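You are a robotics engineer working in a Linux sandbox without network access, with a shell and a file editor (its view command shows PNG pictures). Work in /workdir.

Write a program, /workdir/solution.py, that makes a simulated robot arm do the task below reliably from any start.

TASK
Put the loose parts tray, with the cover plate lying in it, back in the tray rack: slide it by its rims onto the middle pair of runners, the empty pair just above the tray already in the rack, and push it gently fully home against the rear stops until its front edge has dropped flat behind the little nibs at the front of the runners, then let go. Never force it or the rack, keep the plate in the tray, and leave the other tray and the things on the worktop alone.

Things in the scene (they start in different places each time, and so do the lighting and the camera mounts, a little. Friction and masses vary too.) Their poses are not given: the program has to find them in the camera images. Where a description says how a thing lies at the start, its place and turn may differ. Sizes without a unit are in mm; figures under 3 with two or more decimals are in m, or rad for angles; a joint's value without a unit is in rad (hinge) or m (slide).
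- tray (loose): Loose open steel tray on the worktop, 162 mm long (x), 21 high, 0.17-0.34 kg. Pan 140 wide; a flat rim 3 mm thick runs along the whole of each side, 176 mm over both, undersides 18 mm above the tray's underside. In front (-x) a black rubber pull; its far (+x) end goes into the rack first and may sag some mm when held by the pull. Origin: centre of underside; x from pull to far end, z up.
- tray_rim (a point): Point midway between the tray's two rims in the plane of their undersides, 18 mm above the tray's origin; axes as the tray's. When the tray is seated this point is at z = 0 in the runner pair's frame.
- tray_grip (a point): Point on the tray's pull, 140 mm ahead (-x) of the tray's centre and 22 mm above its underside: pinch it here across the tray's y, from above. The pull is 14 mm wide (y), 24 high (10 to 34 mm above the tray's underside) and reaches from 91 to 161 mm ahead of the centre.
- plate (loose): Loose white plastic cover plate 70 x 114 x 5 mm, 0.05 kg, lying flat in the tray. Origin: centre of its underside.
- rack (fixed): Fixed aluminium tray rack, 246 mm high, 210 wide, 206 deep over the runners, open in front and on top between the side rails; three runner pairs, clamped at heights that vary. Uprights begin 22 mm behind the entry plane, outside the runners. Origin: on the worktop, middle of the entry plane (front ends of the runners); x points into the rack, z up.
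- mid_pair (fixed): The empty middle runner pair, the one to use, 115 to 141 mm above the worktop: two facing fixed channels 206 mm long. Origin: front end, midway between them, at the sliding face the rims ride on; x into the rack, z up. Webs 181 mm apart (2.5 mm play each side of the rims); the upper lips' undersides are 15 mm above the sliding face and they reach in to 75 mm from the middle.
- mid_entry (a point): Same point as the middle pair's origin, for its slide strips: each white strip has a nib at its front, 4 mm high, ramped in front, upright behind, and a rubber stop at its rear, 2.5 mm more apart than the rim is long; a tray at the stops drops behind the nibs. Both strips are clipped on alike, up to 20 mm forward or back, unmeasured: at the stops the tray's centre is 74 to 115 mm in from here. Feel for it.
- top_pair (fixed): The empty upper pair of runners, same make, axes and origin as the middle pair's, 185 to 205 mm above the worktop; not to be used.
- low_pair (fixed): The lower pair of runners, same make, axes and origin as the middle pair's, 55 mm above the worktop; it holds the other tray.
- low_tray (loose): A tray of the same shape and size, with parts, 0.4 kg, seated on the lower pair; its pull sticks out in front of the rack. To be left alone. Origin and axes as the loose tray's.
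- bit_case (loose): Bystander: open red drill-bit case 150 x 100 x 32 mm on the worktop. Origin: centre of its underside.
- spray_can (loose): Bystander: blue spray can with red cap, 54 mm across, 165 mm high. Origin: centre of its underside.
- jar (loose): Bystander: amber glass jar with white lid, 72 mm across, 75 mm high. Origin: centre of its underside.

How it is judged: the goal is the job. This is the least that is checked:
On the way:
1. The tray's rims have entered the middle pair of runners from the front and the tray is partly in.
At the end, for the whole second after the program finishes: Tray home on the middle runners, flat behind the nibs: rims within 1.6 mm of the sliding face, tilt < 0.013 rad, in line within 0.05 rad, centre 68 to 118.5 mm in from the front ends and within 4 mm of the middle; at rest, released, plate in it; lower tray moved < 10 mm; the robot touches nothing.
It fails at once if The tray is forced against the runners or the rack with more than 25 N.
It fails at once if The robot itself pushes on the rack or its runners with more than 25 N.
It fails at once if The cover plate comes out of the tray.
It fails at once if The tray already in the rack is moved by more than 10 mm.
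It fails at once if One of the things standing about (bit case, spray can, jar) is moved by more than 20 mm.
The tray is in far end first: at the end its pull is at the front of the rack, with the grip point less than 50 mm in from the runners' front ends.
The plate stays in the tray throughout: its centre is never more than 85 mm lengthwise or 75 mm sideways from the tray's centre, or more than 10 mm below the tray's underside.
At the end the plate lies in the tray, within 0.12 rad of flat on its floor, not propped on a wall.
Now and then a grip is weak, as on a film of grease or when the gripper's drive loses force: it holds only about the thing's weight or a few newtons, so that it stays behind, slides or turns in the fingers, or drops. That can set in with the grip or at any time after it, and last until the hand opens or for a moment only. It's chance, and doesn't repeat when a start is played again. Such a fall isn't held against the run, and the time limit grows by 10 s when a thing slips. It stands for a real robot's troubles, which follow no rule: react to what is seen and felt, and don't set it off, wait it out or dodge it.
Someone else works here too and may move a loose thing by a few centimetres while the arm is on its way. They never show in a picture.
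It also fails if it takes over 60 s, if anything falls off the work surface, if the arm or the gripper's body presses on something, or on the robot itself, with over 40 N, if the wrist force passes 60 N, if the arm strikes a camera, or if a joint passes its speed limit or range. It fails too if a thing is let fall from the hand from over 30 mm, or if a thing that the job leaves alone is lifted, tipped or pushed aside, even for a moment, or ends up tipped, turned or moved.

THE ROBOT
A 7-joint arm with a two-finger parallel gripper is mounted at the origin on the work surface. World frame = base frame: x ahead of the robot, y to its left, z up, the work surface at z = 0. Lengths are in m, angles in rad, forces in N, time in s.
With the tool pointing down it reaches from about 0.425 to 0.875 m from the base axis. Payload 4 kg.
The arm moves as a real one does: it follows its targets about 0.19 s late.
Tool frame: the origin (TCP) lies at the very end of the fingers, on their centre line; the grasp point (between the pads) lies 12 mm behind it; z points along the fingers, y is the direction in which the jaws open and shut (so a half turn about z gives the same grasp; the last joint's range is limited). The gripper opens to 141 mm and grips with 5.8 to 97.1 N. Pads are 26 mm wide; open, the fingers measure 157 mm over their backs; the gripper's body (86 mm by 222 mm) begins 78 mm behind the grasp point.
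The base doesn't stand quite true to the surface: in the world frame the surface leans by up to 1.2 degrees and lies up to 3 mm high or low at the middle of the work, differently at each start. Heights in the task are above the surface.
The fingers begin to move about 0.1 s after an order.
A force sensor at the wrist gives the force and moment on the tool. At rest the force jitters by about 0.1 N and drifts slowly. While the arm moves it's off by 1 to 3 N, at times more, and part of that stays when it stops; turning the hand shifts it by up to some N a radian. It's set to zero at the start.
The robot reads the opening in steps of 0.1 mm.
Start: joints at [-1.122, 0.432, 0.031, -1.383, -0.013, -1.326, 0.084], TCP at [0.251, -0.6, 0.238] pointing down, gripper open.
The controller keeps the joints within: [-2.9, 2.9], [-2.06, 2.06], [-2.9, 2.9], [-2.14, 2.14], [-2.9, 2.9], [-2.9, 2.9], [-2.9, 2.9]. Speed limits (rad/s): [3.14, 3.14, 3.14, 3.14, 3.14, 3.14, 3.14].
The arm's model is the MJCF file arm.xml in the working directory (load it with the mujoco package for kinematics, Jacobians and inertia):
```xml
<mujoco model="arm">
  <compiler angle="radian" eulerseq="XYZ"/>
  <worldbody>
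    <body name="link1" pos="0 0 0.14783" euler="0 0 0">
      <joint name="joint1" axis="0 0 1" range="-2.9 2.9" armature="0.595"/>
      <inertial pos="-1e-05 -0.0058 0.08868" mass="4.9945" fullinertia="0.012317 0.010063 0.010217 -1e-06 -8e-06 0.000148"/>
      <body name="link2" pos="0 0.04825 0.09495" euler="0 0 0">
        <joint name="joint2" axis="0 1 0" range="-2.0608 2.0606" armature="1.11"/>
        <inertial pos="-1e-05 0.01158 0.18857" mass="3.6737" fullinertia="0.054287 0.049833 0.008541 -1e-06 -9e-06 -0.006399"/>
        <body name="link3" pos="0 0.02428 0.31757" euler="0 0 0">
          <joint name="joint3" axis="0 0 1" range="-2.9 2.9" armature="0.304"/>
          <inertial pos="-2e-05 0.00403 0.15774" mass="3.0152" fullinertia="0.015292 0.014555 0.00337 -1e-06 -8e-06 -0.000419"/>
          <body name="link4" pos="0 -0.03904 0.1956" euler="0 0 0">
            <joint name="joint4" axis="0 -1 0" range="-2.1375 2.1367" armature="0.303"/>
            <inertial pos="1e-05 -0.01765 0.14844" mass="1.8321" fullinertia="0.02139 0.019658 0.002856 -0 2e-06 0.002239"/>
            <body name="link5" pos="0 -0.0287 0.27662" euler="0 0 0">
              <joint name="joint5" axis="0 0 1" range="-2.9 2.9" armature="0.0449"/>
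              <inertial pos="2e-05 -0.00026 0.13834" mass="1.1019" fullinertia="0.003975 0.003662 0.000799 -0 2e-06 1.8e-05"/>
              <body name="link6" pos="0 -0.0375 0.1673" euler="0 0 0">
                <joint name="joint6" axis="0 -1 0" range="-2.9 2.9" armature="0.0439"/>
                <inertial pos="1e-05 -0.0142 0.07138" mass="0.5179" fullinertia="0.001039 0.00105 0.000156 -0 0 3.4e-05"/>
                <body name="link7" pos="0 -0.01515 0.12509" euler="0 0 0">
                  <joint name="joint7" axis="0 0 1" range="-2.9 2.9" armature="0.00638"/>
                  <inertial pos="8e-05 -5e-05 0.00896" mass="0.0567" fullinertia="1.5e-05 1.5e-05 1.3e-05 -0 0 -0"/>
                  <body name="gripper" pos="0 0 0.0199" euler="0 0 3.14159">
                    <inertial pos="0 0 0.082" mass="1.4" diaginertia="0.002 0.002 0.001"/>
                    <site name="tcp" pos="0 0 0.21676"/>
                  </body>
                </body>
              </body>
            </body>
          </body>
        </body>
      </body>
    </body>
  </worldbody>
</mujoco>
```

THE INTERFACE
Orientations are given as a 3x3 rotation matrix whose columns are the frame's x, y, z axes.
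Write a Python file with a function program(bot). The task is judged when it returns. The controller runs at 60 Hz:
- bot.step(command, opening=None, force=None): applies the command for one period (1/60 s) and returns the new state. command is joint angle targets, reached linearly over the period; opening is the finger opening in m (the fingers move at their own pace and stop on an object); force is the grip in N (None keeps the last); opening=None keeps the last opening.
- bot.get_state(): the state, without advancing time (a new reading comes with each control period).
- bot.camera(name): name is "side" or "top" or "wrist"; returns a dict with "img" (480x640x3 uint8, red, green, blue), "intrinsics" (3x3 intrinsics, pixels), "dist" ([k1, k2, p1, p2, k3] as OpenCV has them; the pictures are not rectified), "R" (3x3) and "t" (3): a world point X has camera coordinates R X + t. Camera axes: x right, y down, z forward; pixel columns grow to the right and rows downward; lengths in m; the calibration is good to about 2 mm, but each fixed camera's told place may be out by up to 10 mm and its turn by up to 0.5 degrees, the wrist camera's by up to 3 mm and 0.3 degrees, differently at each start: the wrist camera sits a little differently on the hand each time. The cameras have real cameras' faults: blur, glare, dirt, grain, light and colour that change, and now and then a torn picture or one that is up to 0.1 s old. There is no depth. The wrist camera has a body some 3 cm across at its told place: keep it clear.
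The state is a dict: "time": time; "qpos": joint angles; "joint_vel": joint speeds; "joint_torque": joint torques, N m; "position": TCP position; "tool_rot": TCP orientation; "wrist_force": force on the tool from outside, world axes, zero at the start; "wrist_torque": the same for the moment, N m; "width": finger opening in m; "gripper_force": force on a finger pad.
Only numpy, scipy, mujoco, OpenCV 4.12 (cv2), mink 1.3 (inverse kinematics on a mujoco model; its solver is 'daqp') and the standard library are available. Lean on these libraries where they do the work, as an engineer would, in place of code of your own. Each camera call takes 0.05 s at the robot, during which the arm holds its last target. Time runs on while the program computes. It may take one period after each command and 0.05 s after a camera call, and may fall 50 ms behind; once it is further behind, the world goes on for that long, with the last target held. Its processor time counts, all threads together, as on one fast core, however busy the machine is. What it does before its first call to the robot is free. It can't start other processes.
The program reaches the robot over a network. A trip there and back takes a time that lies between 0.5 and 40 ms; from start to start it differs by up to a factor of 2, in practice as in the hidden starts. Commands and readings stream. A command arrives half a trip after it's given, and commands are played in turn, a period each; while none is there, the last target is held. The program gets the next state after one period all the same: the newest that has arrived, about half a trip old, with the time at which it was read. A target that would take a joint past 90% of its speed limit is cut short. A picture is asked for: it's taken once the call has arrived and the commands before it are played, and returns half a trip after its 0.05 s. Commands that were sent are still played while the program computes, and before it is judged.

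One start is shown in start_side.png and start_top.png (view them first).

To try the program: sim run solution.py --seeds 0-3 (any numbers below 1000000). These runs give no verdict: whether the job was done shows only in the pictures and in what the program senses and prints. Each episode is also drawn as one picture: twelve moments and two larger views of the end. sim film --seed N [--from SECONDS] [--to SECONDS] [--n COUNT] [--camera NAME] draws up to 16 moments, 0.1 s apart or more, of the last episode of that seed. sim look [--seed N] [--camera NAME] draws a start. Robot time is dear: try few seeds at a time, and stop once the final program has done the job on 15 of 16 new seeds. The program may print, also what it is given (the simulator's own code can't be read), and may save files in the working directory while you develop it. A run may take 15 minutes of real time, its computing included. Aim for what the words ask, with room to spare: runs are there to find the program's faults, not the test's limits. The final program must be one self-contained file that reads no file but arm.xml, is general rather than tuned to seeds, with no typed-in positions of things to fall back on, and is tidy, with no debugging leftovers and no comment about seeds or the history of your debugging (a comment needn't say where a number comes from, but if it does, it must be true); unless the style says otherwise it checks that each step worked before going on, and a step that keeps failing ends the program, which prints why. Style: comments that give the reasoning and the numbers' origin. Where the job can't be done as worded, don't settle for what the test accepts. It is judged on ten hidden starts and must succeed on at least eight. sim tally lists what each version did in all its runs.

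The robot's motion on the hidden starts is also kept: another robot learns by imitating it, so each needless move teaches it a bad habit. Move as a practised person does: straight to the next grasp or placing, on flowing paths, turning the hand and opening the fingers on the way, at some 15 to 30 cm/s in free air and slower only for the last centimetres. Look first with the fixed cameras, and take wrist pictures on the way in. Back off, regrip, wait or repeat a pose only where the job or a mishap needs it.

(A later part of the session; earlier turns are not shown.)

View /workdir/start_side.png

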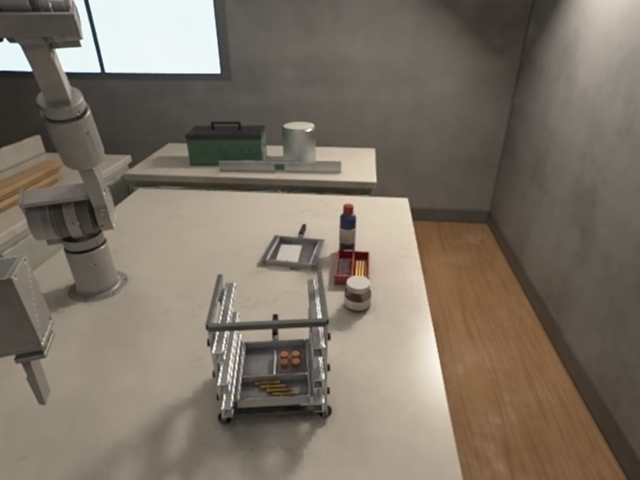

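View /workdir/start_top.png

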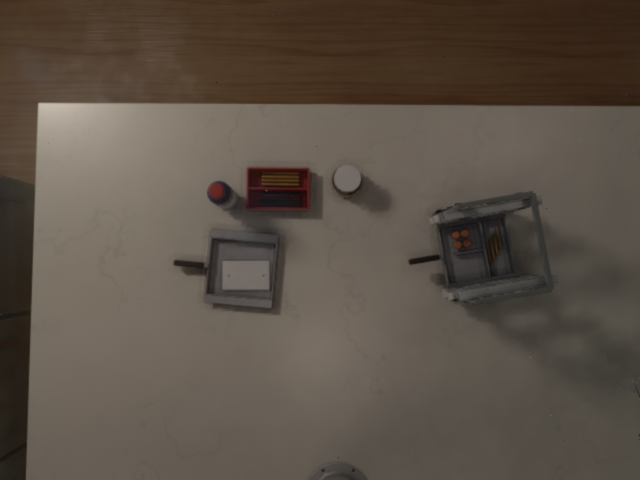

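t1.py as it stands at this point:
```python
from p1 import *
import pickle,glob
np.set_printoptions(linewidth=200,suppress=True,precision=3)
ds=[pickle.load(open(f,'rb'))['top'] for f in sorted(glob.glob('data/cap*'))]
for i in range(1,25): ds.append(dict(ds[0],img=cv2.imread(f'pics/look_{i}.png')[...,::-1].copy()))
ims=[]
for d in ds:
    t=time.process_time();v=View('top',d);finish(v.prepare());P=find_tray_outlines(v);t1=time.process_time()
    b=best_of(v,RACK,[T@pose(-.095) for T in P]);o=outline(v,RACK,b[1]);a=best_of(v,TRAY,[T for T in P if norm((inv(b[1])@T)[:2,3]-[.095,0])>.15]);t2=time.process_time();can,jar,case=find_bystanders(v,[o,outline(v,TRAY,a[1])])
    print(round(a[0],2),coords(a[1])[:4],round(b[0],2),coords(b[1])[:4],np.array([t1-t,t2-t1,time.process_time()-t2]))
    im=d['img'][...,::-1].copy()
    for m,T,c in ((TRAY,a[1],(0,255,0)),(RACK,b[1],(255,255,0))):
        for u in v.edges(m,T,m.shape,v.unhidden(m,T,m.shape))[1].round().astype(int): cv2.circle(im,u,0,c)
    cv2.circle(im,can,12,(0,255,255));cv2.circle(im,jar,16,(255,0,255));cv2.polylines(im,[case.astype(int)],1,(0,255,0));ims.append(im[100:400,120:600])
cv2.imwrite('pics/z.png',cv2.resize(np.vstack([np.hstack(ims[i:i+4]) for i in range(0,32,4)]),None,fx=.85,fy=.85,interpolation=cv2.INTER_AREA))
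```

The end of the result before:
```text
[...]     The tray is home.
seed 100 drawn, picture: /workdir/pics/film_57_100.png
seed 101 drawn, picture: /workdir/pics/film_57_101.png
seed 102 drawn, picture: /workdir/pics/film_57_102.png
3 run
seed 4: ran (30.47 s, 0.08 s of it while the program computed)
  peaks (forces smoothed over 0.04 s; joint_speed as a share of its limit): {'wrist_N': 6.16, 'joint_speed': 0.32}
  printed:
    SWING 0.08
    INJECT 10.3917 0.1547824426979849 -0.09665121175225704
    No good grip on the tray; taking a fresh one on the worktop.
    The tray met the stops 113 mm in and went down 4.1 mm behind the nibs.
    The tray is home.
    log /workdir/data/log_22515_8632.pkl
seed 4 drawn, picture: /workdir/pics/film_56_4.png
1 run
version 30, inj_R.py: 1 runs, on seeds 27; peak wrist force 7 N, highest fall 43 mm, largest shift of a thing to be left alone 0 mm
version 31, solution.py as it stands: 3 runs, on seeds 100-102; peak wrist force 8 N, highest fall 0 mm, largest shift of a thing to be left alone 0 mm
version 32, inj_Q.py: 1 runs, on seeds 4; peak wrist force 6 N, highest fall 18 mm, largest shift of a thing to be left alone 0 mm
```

```bash
cd /workdir && sim run solution.py --seeds 103-106; sim film --seed 102 --from 6 --to 12 --n 16 --camera wrist
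```

View /workdir/pics/film_57_102.png

View /workdir/pics/part_6_102.png

```text
seed 103: ran (19.47 s, 0.11 s of it while the program computed)
  peaks (forces smoothed over 0.04 s; joint_speed as a share of its limit): {'wrist_N': 7.03, 'joint_speed': 0.27}
  printed:
    The tray turned in the fingers; levelling it.
    The tray met the stops 86 mm in and went down 4.8 mm behind the nibs.
    The tray is home.
seed 104: ran (25.94 s, 0.08 s of it while the program computed)
  peaks (forces smoothed over 0.04 s; joint_speed as a share of its limit): {'wrist_N': 7.68, 'joint_speed': 0.37}
  printed:
    The tray turned in the fingers; levelling it.
    A rim met the runner's mouth; shifting a little.
    The tray met the stops 88 mm in and went down 4.4 mm behind the nibs.
    The tray is home.
seed 105: ran (19.4 s, 0.12 s of it while the program computed)
  peaks (forces smoothed over 0.04 s; joint_speed as a share of its limit): {'wrist_N': 6.39, 'joint_speed': 0.3}
  printed:
    The tray met the stops 93 mm in and went down 4.2 mm behind the nibs.
    The tray is home.
seed 106: ran (21.62 s, 0.1 s of it while the program computed)
  peaks (forces smoothed over 0.04 s; joint_speed as a share of its limit): {'wrist_N': 6.65, 'joint_speed': 0.44}
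  printed:
    The tray met the stops 103 mm in and went down 5.2 mm behind the nibs.
    The tray is home.
seed 103 drawn, picture: /workdir/pics/film_61_103.png
seed 104 drawn, picture: /workdir/pics/film_61_104.png
seed 105 drawn, picture: /workdir/pics/film_61_105.png
seed 106 drawn, picture: /workdir/pics/film_61_106.png
4 run
picture: /workdir/pics/part_6_102.png
```

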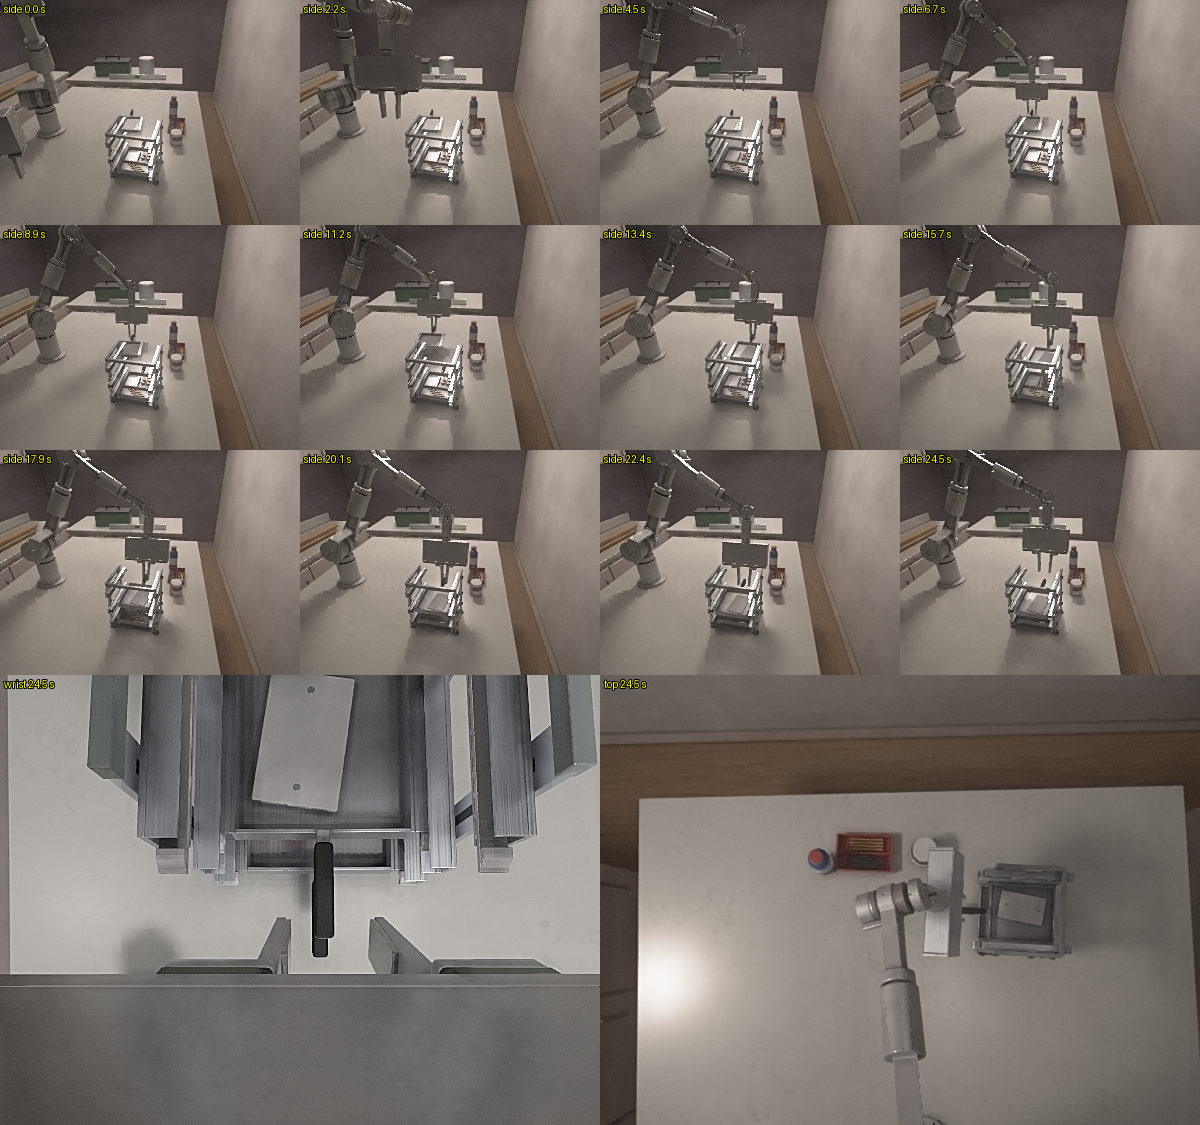

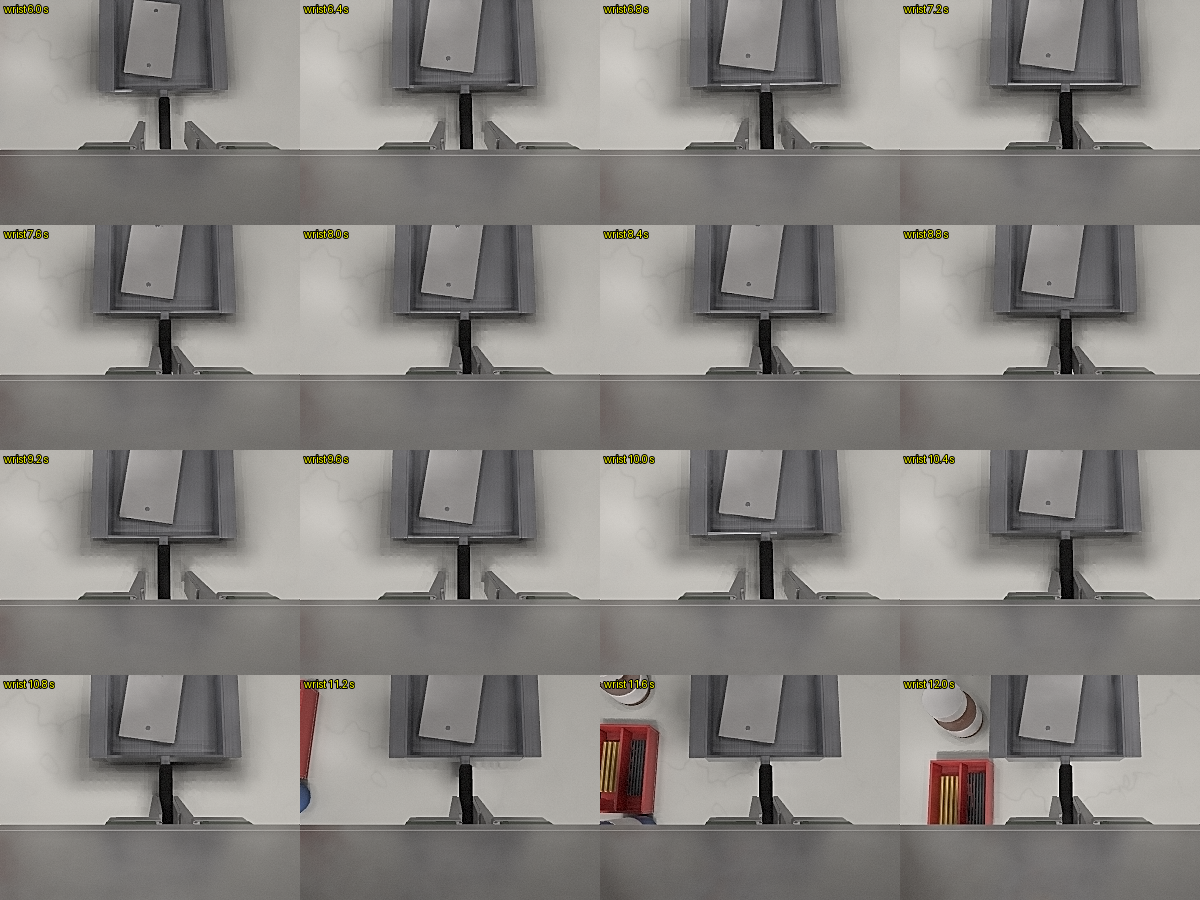

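```bash
cd /workdir && sim film --seed 103 --from 6.6 --to 11.1 --n 16 --camera wrist;  sim film --seed 104 --from 7 --to 16 --n 16 --camera wrist
```

View /workdir/pics/part_7_103.png

View /workdir/pics/part_8_104.png

```text
picture: /workdir/pics/part_7_103.png
picture: /workdir/pics/part_8_104.png
```

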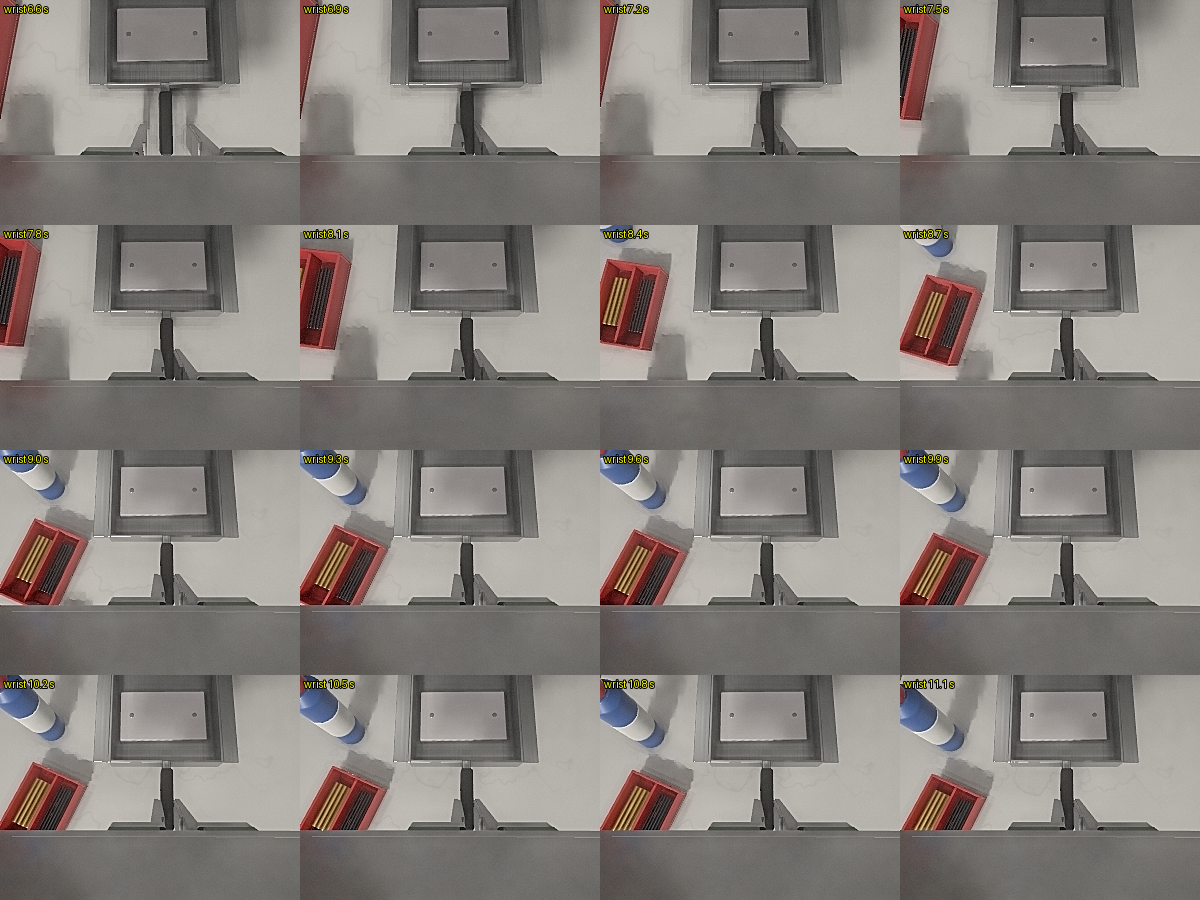

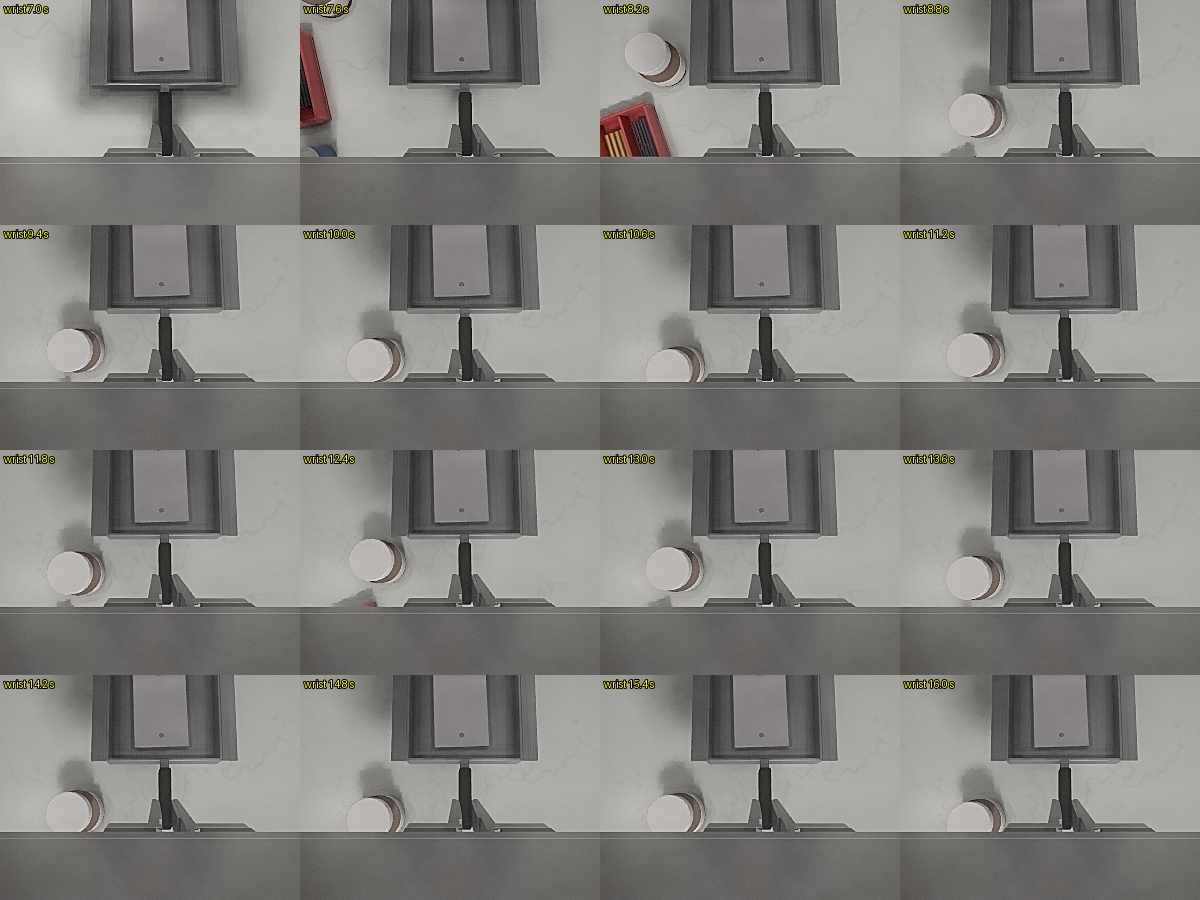

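```bash
cd /workdir && sim run solution.py --seeds 107-111 | grep -v drawn; sim tally | tail -2
```

```text
seed 107: ran (19.38 s, 0.1 s of it while the program computed)
  peaks (forces smoothed over 0.04 s; joint_speed as a share of its limit): {'wrist_N': 7.27, 'joint_speed': 0.29}
  printed:
    The tray met the stops 86 mm in and went down 4.1 mm behind the nibs.
    The tray is home.
seed 108: ran (22.13 s, 0.11 s of it while the program computed)
  peaks (forces smoothed over 0.04 s; joint_speed as a share of its limit): {'wrist_N': 6.34, 'joint_speed': 0.3}
  printed:
    The tray turned in the fingers; levelling it.
    The tray met the stops 88 mm in and went down 4.3 mm behind the nibs.
    The tray is home.
seed 109: ran (22.02 s, 0.11 s of it while the program computed)
  peaks (forces smoothed over 0.04 s; joint_speed as a share of its limit): {'wrist_N': 7.51, 'joint_speed': 0.31}
  printed:
    The tray met the stops 113 mm in and went down 4.1 mm behind the nibs.
    The tray is home.
seed 110: ran (20.48 s, 0.08 s of it while the program computed)
  peaks (forces smoothed over 0.04 s; joint_speed as a share of its limit): {'wrist_N': 6.85, 'joint_speed': 0.3}
  printed:
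    The tray met the stops 92 mm in and went down 4.2 mm behind the nibs.
    The tray is home.
seed 111: ran (19.05 s, 0.11 s of it while the program computed)
  peaks (forces smoothed over 0.04 s; joint_speed as a share of its limit): {'wrist_N': 6.87, 'joint_speed': 0.35}
  printed:
    The tray met the stops 86 mm in and went down 4.0 mm behind the nibs.
    The tray is home.
5 run
version 31, solution.py as it stands: 12 runs, on seeds 100-111; peak wrist force 8 N, highest fall 1 mm, largest shift of a thing to be left alone 0 mm
version 32, inj_Q.py: 1 runs, on seeds 4; peak wrist force 6 N, highest fall 18 mm, largest shift of a thing to be left alone 0 mm
```

```bash
cd /workdir && sim run solution.py --seeds 112-115 | grep -v drawn; sim tally | tail -2
python - <<'EOF'
import cv2,glob,numpy as np
ims=[]
for s in range(100,116):
    f=sorted(glob.glob(f'pics/film_*_{s}.png'))[-1];im=cv2.imread(f)[675:1000,60:580].copy()
    cv2.putText(im,str(s),(5,310),0,.8,(0,255,255),2);ims.append(im)
cv2.imwrite('pics/z.png',np.vstack([np.hstack(ims[i:i+4]) for i in range(0,16,4)]))
EOF
```

View /workdir/pics/z.png

```text
seed 112: ran (19.44 s, 0.08 s of it while the program computed)
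  peaks (forces smoothed over 0.04 s; joint_speed as a share of its limit): {'wrist_N': 7.41, 'joint_speed': 0.37}
  printed:
    The tray met the stops 82 mm in and went down 4.3 mm behind the nibs.
    The tray is home.
seed 113: ran (22.7 s, 0.09 s of it while the program computed)
  peaks (forces smoothed over 0.04 s; joint_speed as a share of its limit): {'wrist_N': 6.85, 'joint_speed': 0.32}
  printed:
    No good grip on the tray; taking a fresh one on the worktop.
    The tray met the stops 85 mm in and went down 4.3 mm behind the nibs.
    The tray is home.
seed 114: ran (20.18 s, 0.1 s of it while the program computed)
  peaks (forces smoothed over 0.04 s; joint_speed as a share of its limit): {'wrist_N': 9.34, 'joint_speed': 0.32}
  printed:
    The tray met the stops 107 mm in and went down 4.1 mm behind the nibs.
    The tray is home.
seed 115: ran (21.67 s, 0.12 s of it while the program computed)
  peaks (forces smoothed over 0.04 s; joint_speed as a share of its limit): {'wrist_N': 8.61, 'joint_speed': 0.26}
  printed:
    Gripping the tray afresh in the rack.
    The tray met the stops 102 mm in and went down 6.5 mm behind the nibs.
    The tray is home.
4 run
version 31, solution.py as it stands: 16 runs, on seeds 100-115; peak wrist force 9 N, highest fall 1 mm, largest shift of a thing to be left alone 0 mm
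version 32, inj_Q.py: 1 runs, on seeds 4; peak wrist force 6 N, highest fall 18 mm, largest shift of a thing to be left alone 0 mm
```

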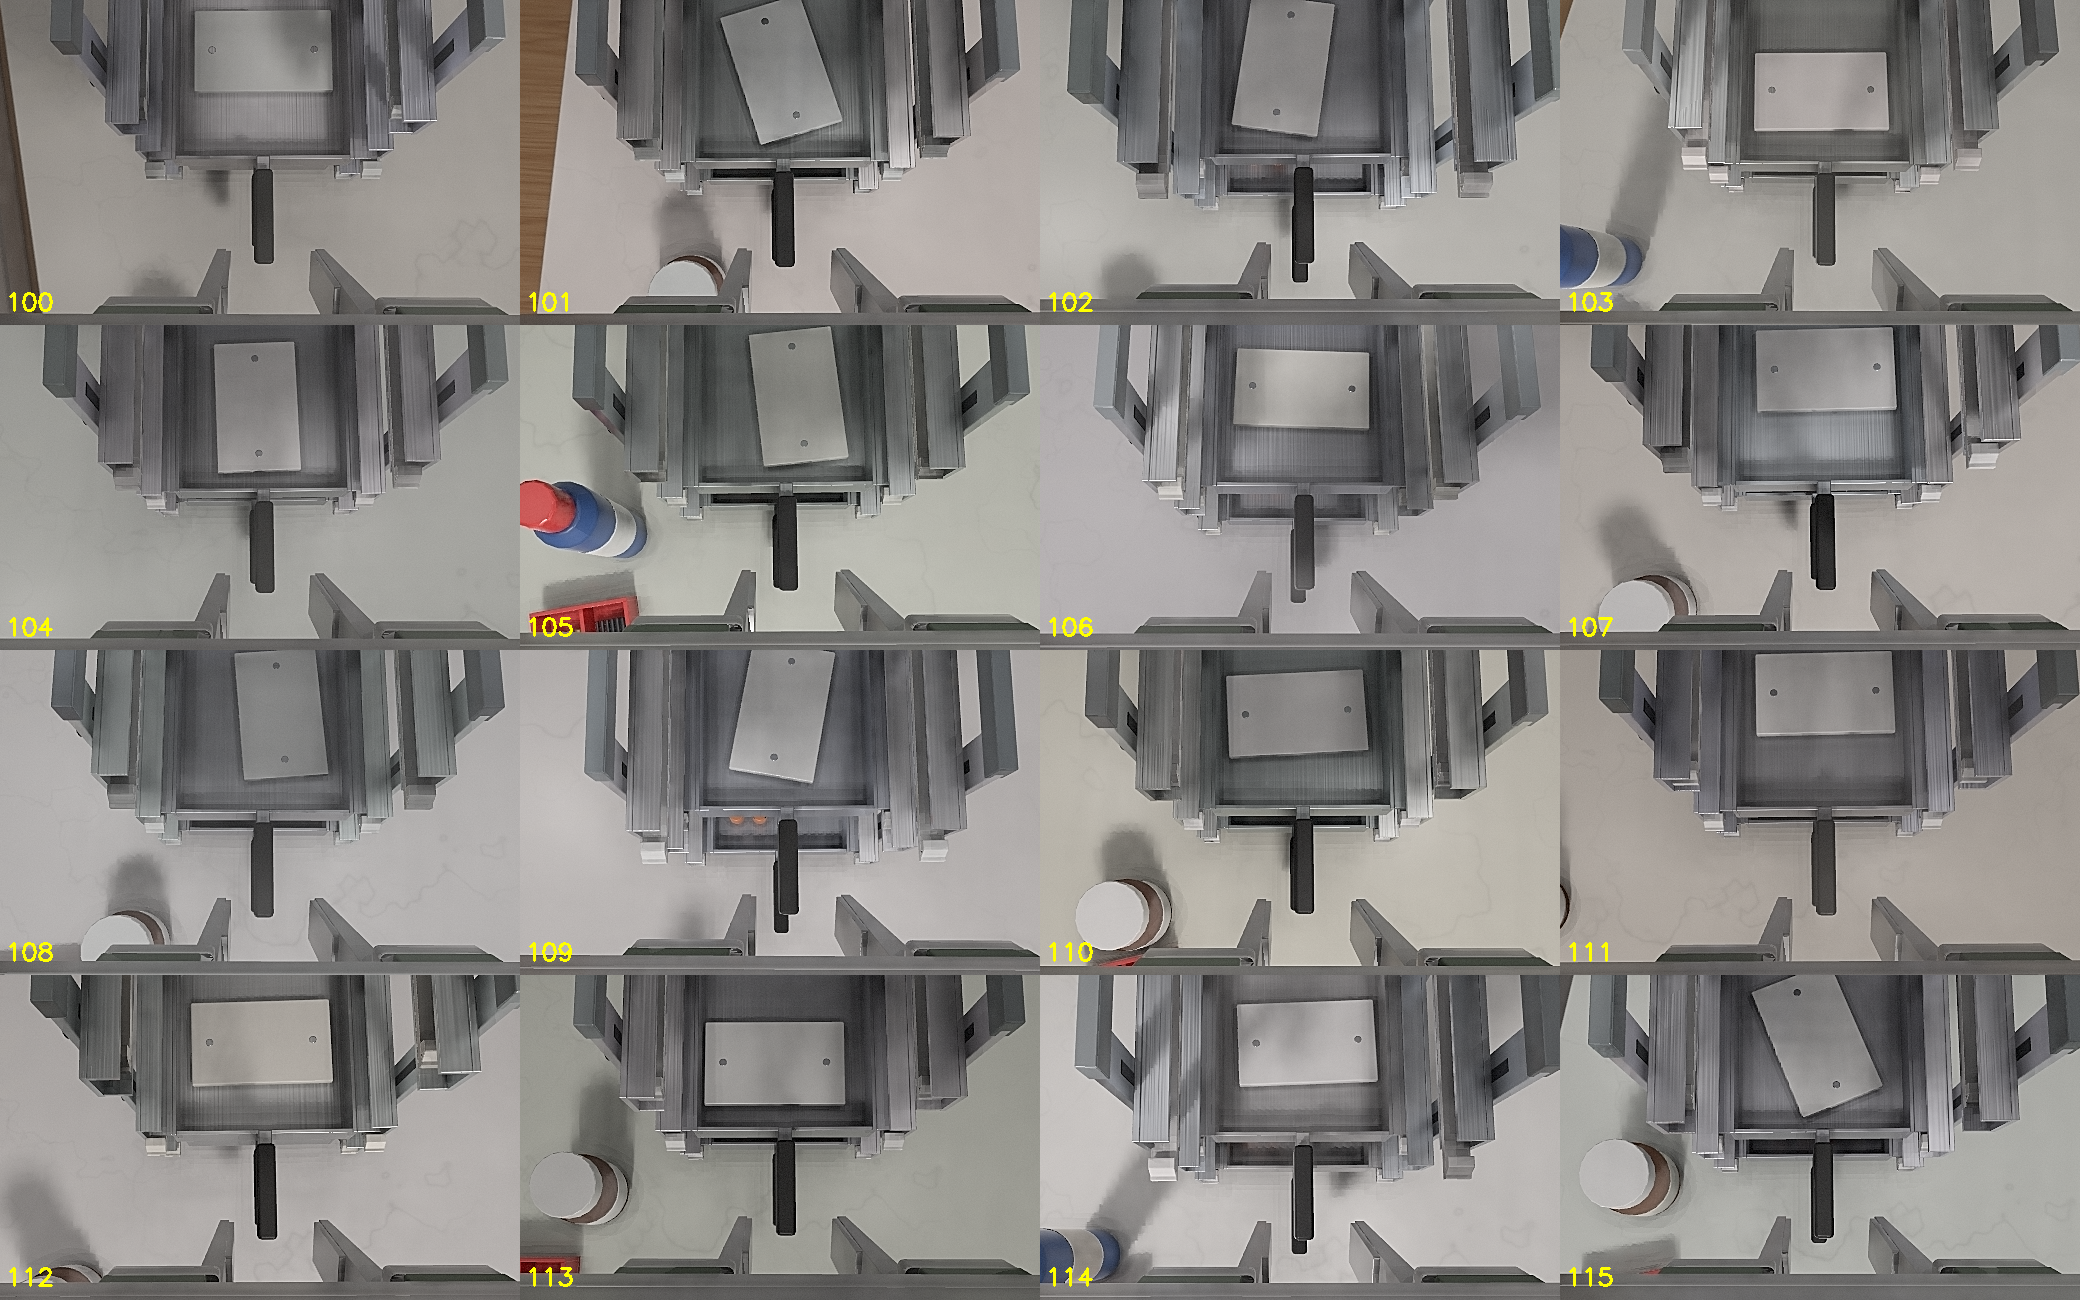

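```bash
cd /workdir && python -m pyflakes solution.py; grep -niE "seed|debug|todo|open\(|pickle" solution.py; grep -c "" solution.py; sim tally | grep "as it stands"
```

```text
1218:    def open(self):
1320:        self.open()
1431:                self.open()
1536:            self.open()
1555
version 31, solution.py as it stands: 16 runs, on seeds 100-115; peak wrist force 9 N, highest fall 1 mm, largest shift of a thing to be left alone 0 mm
```

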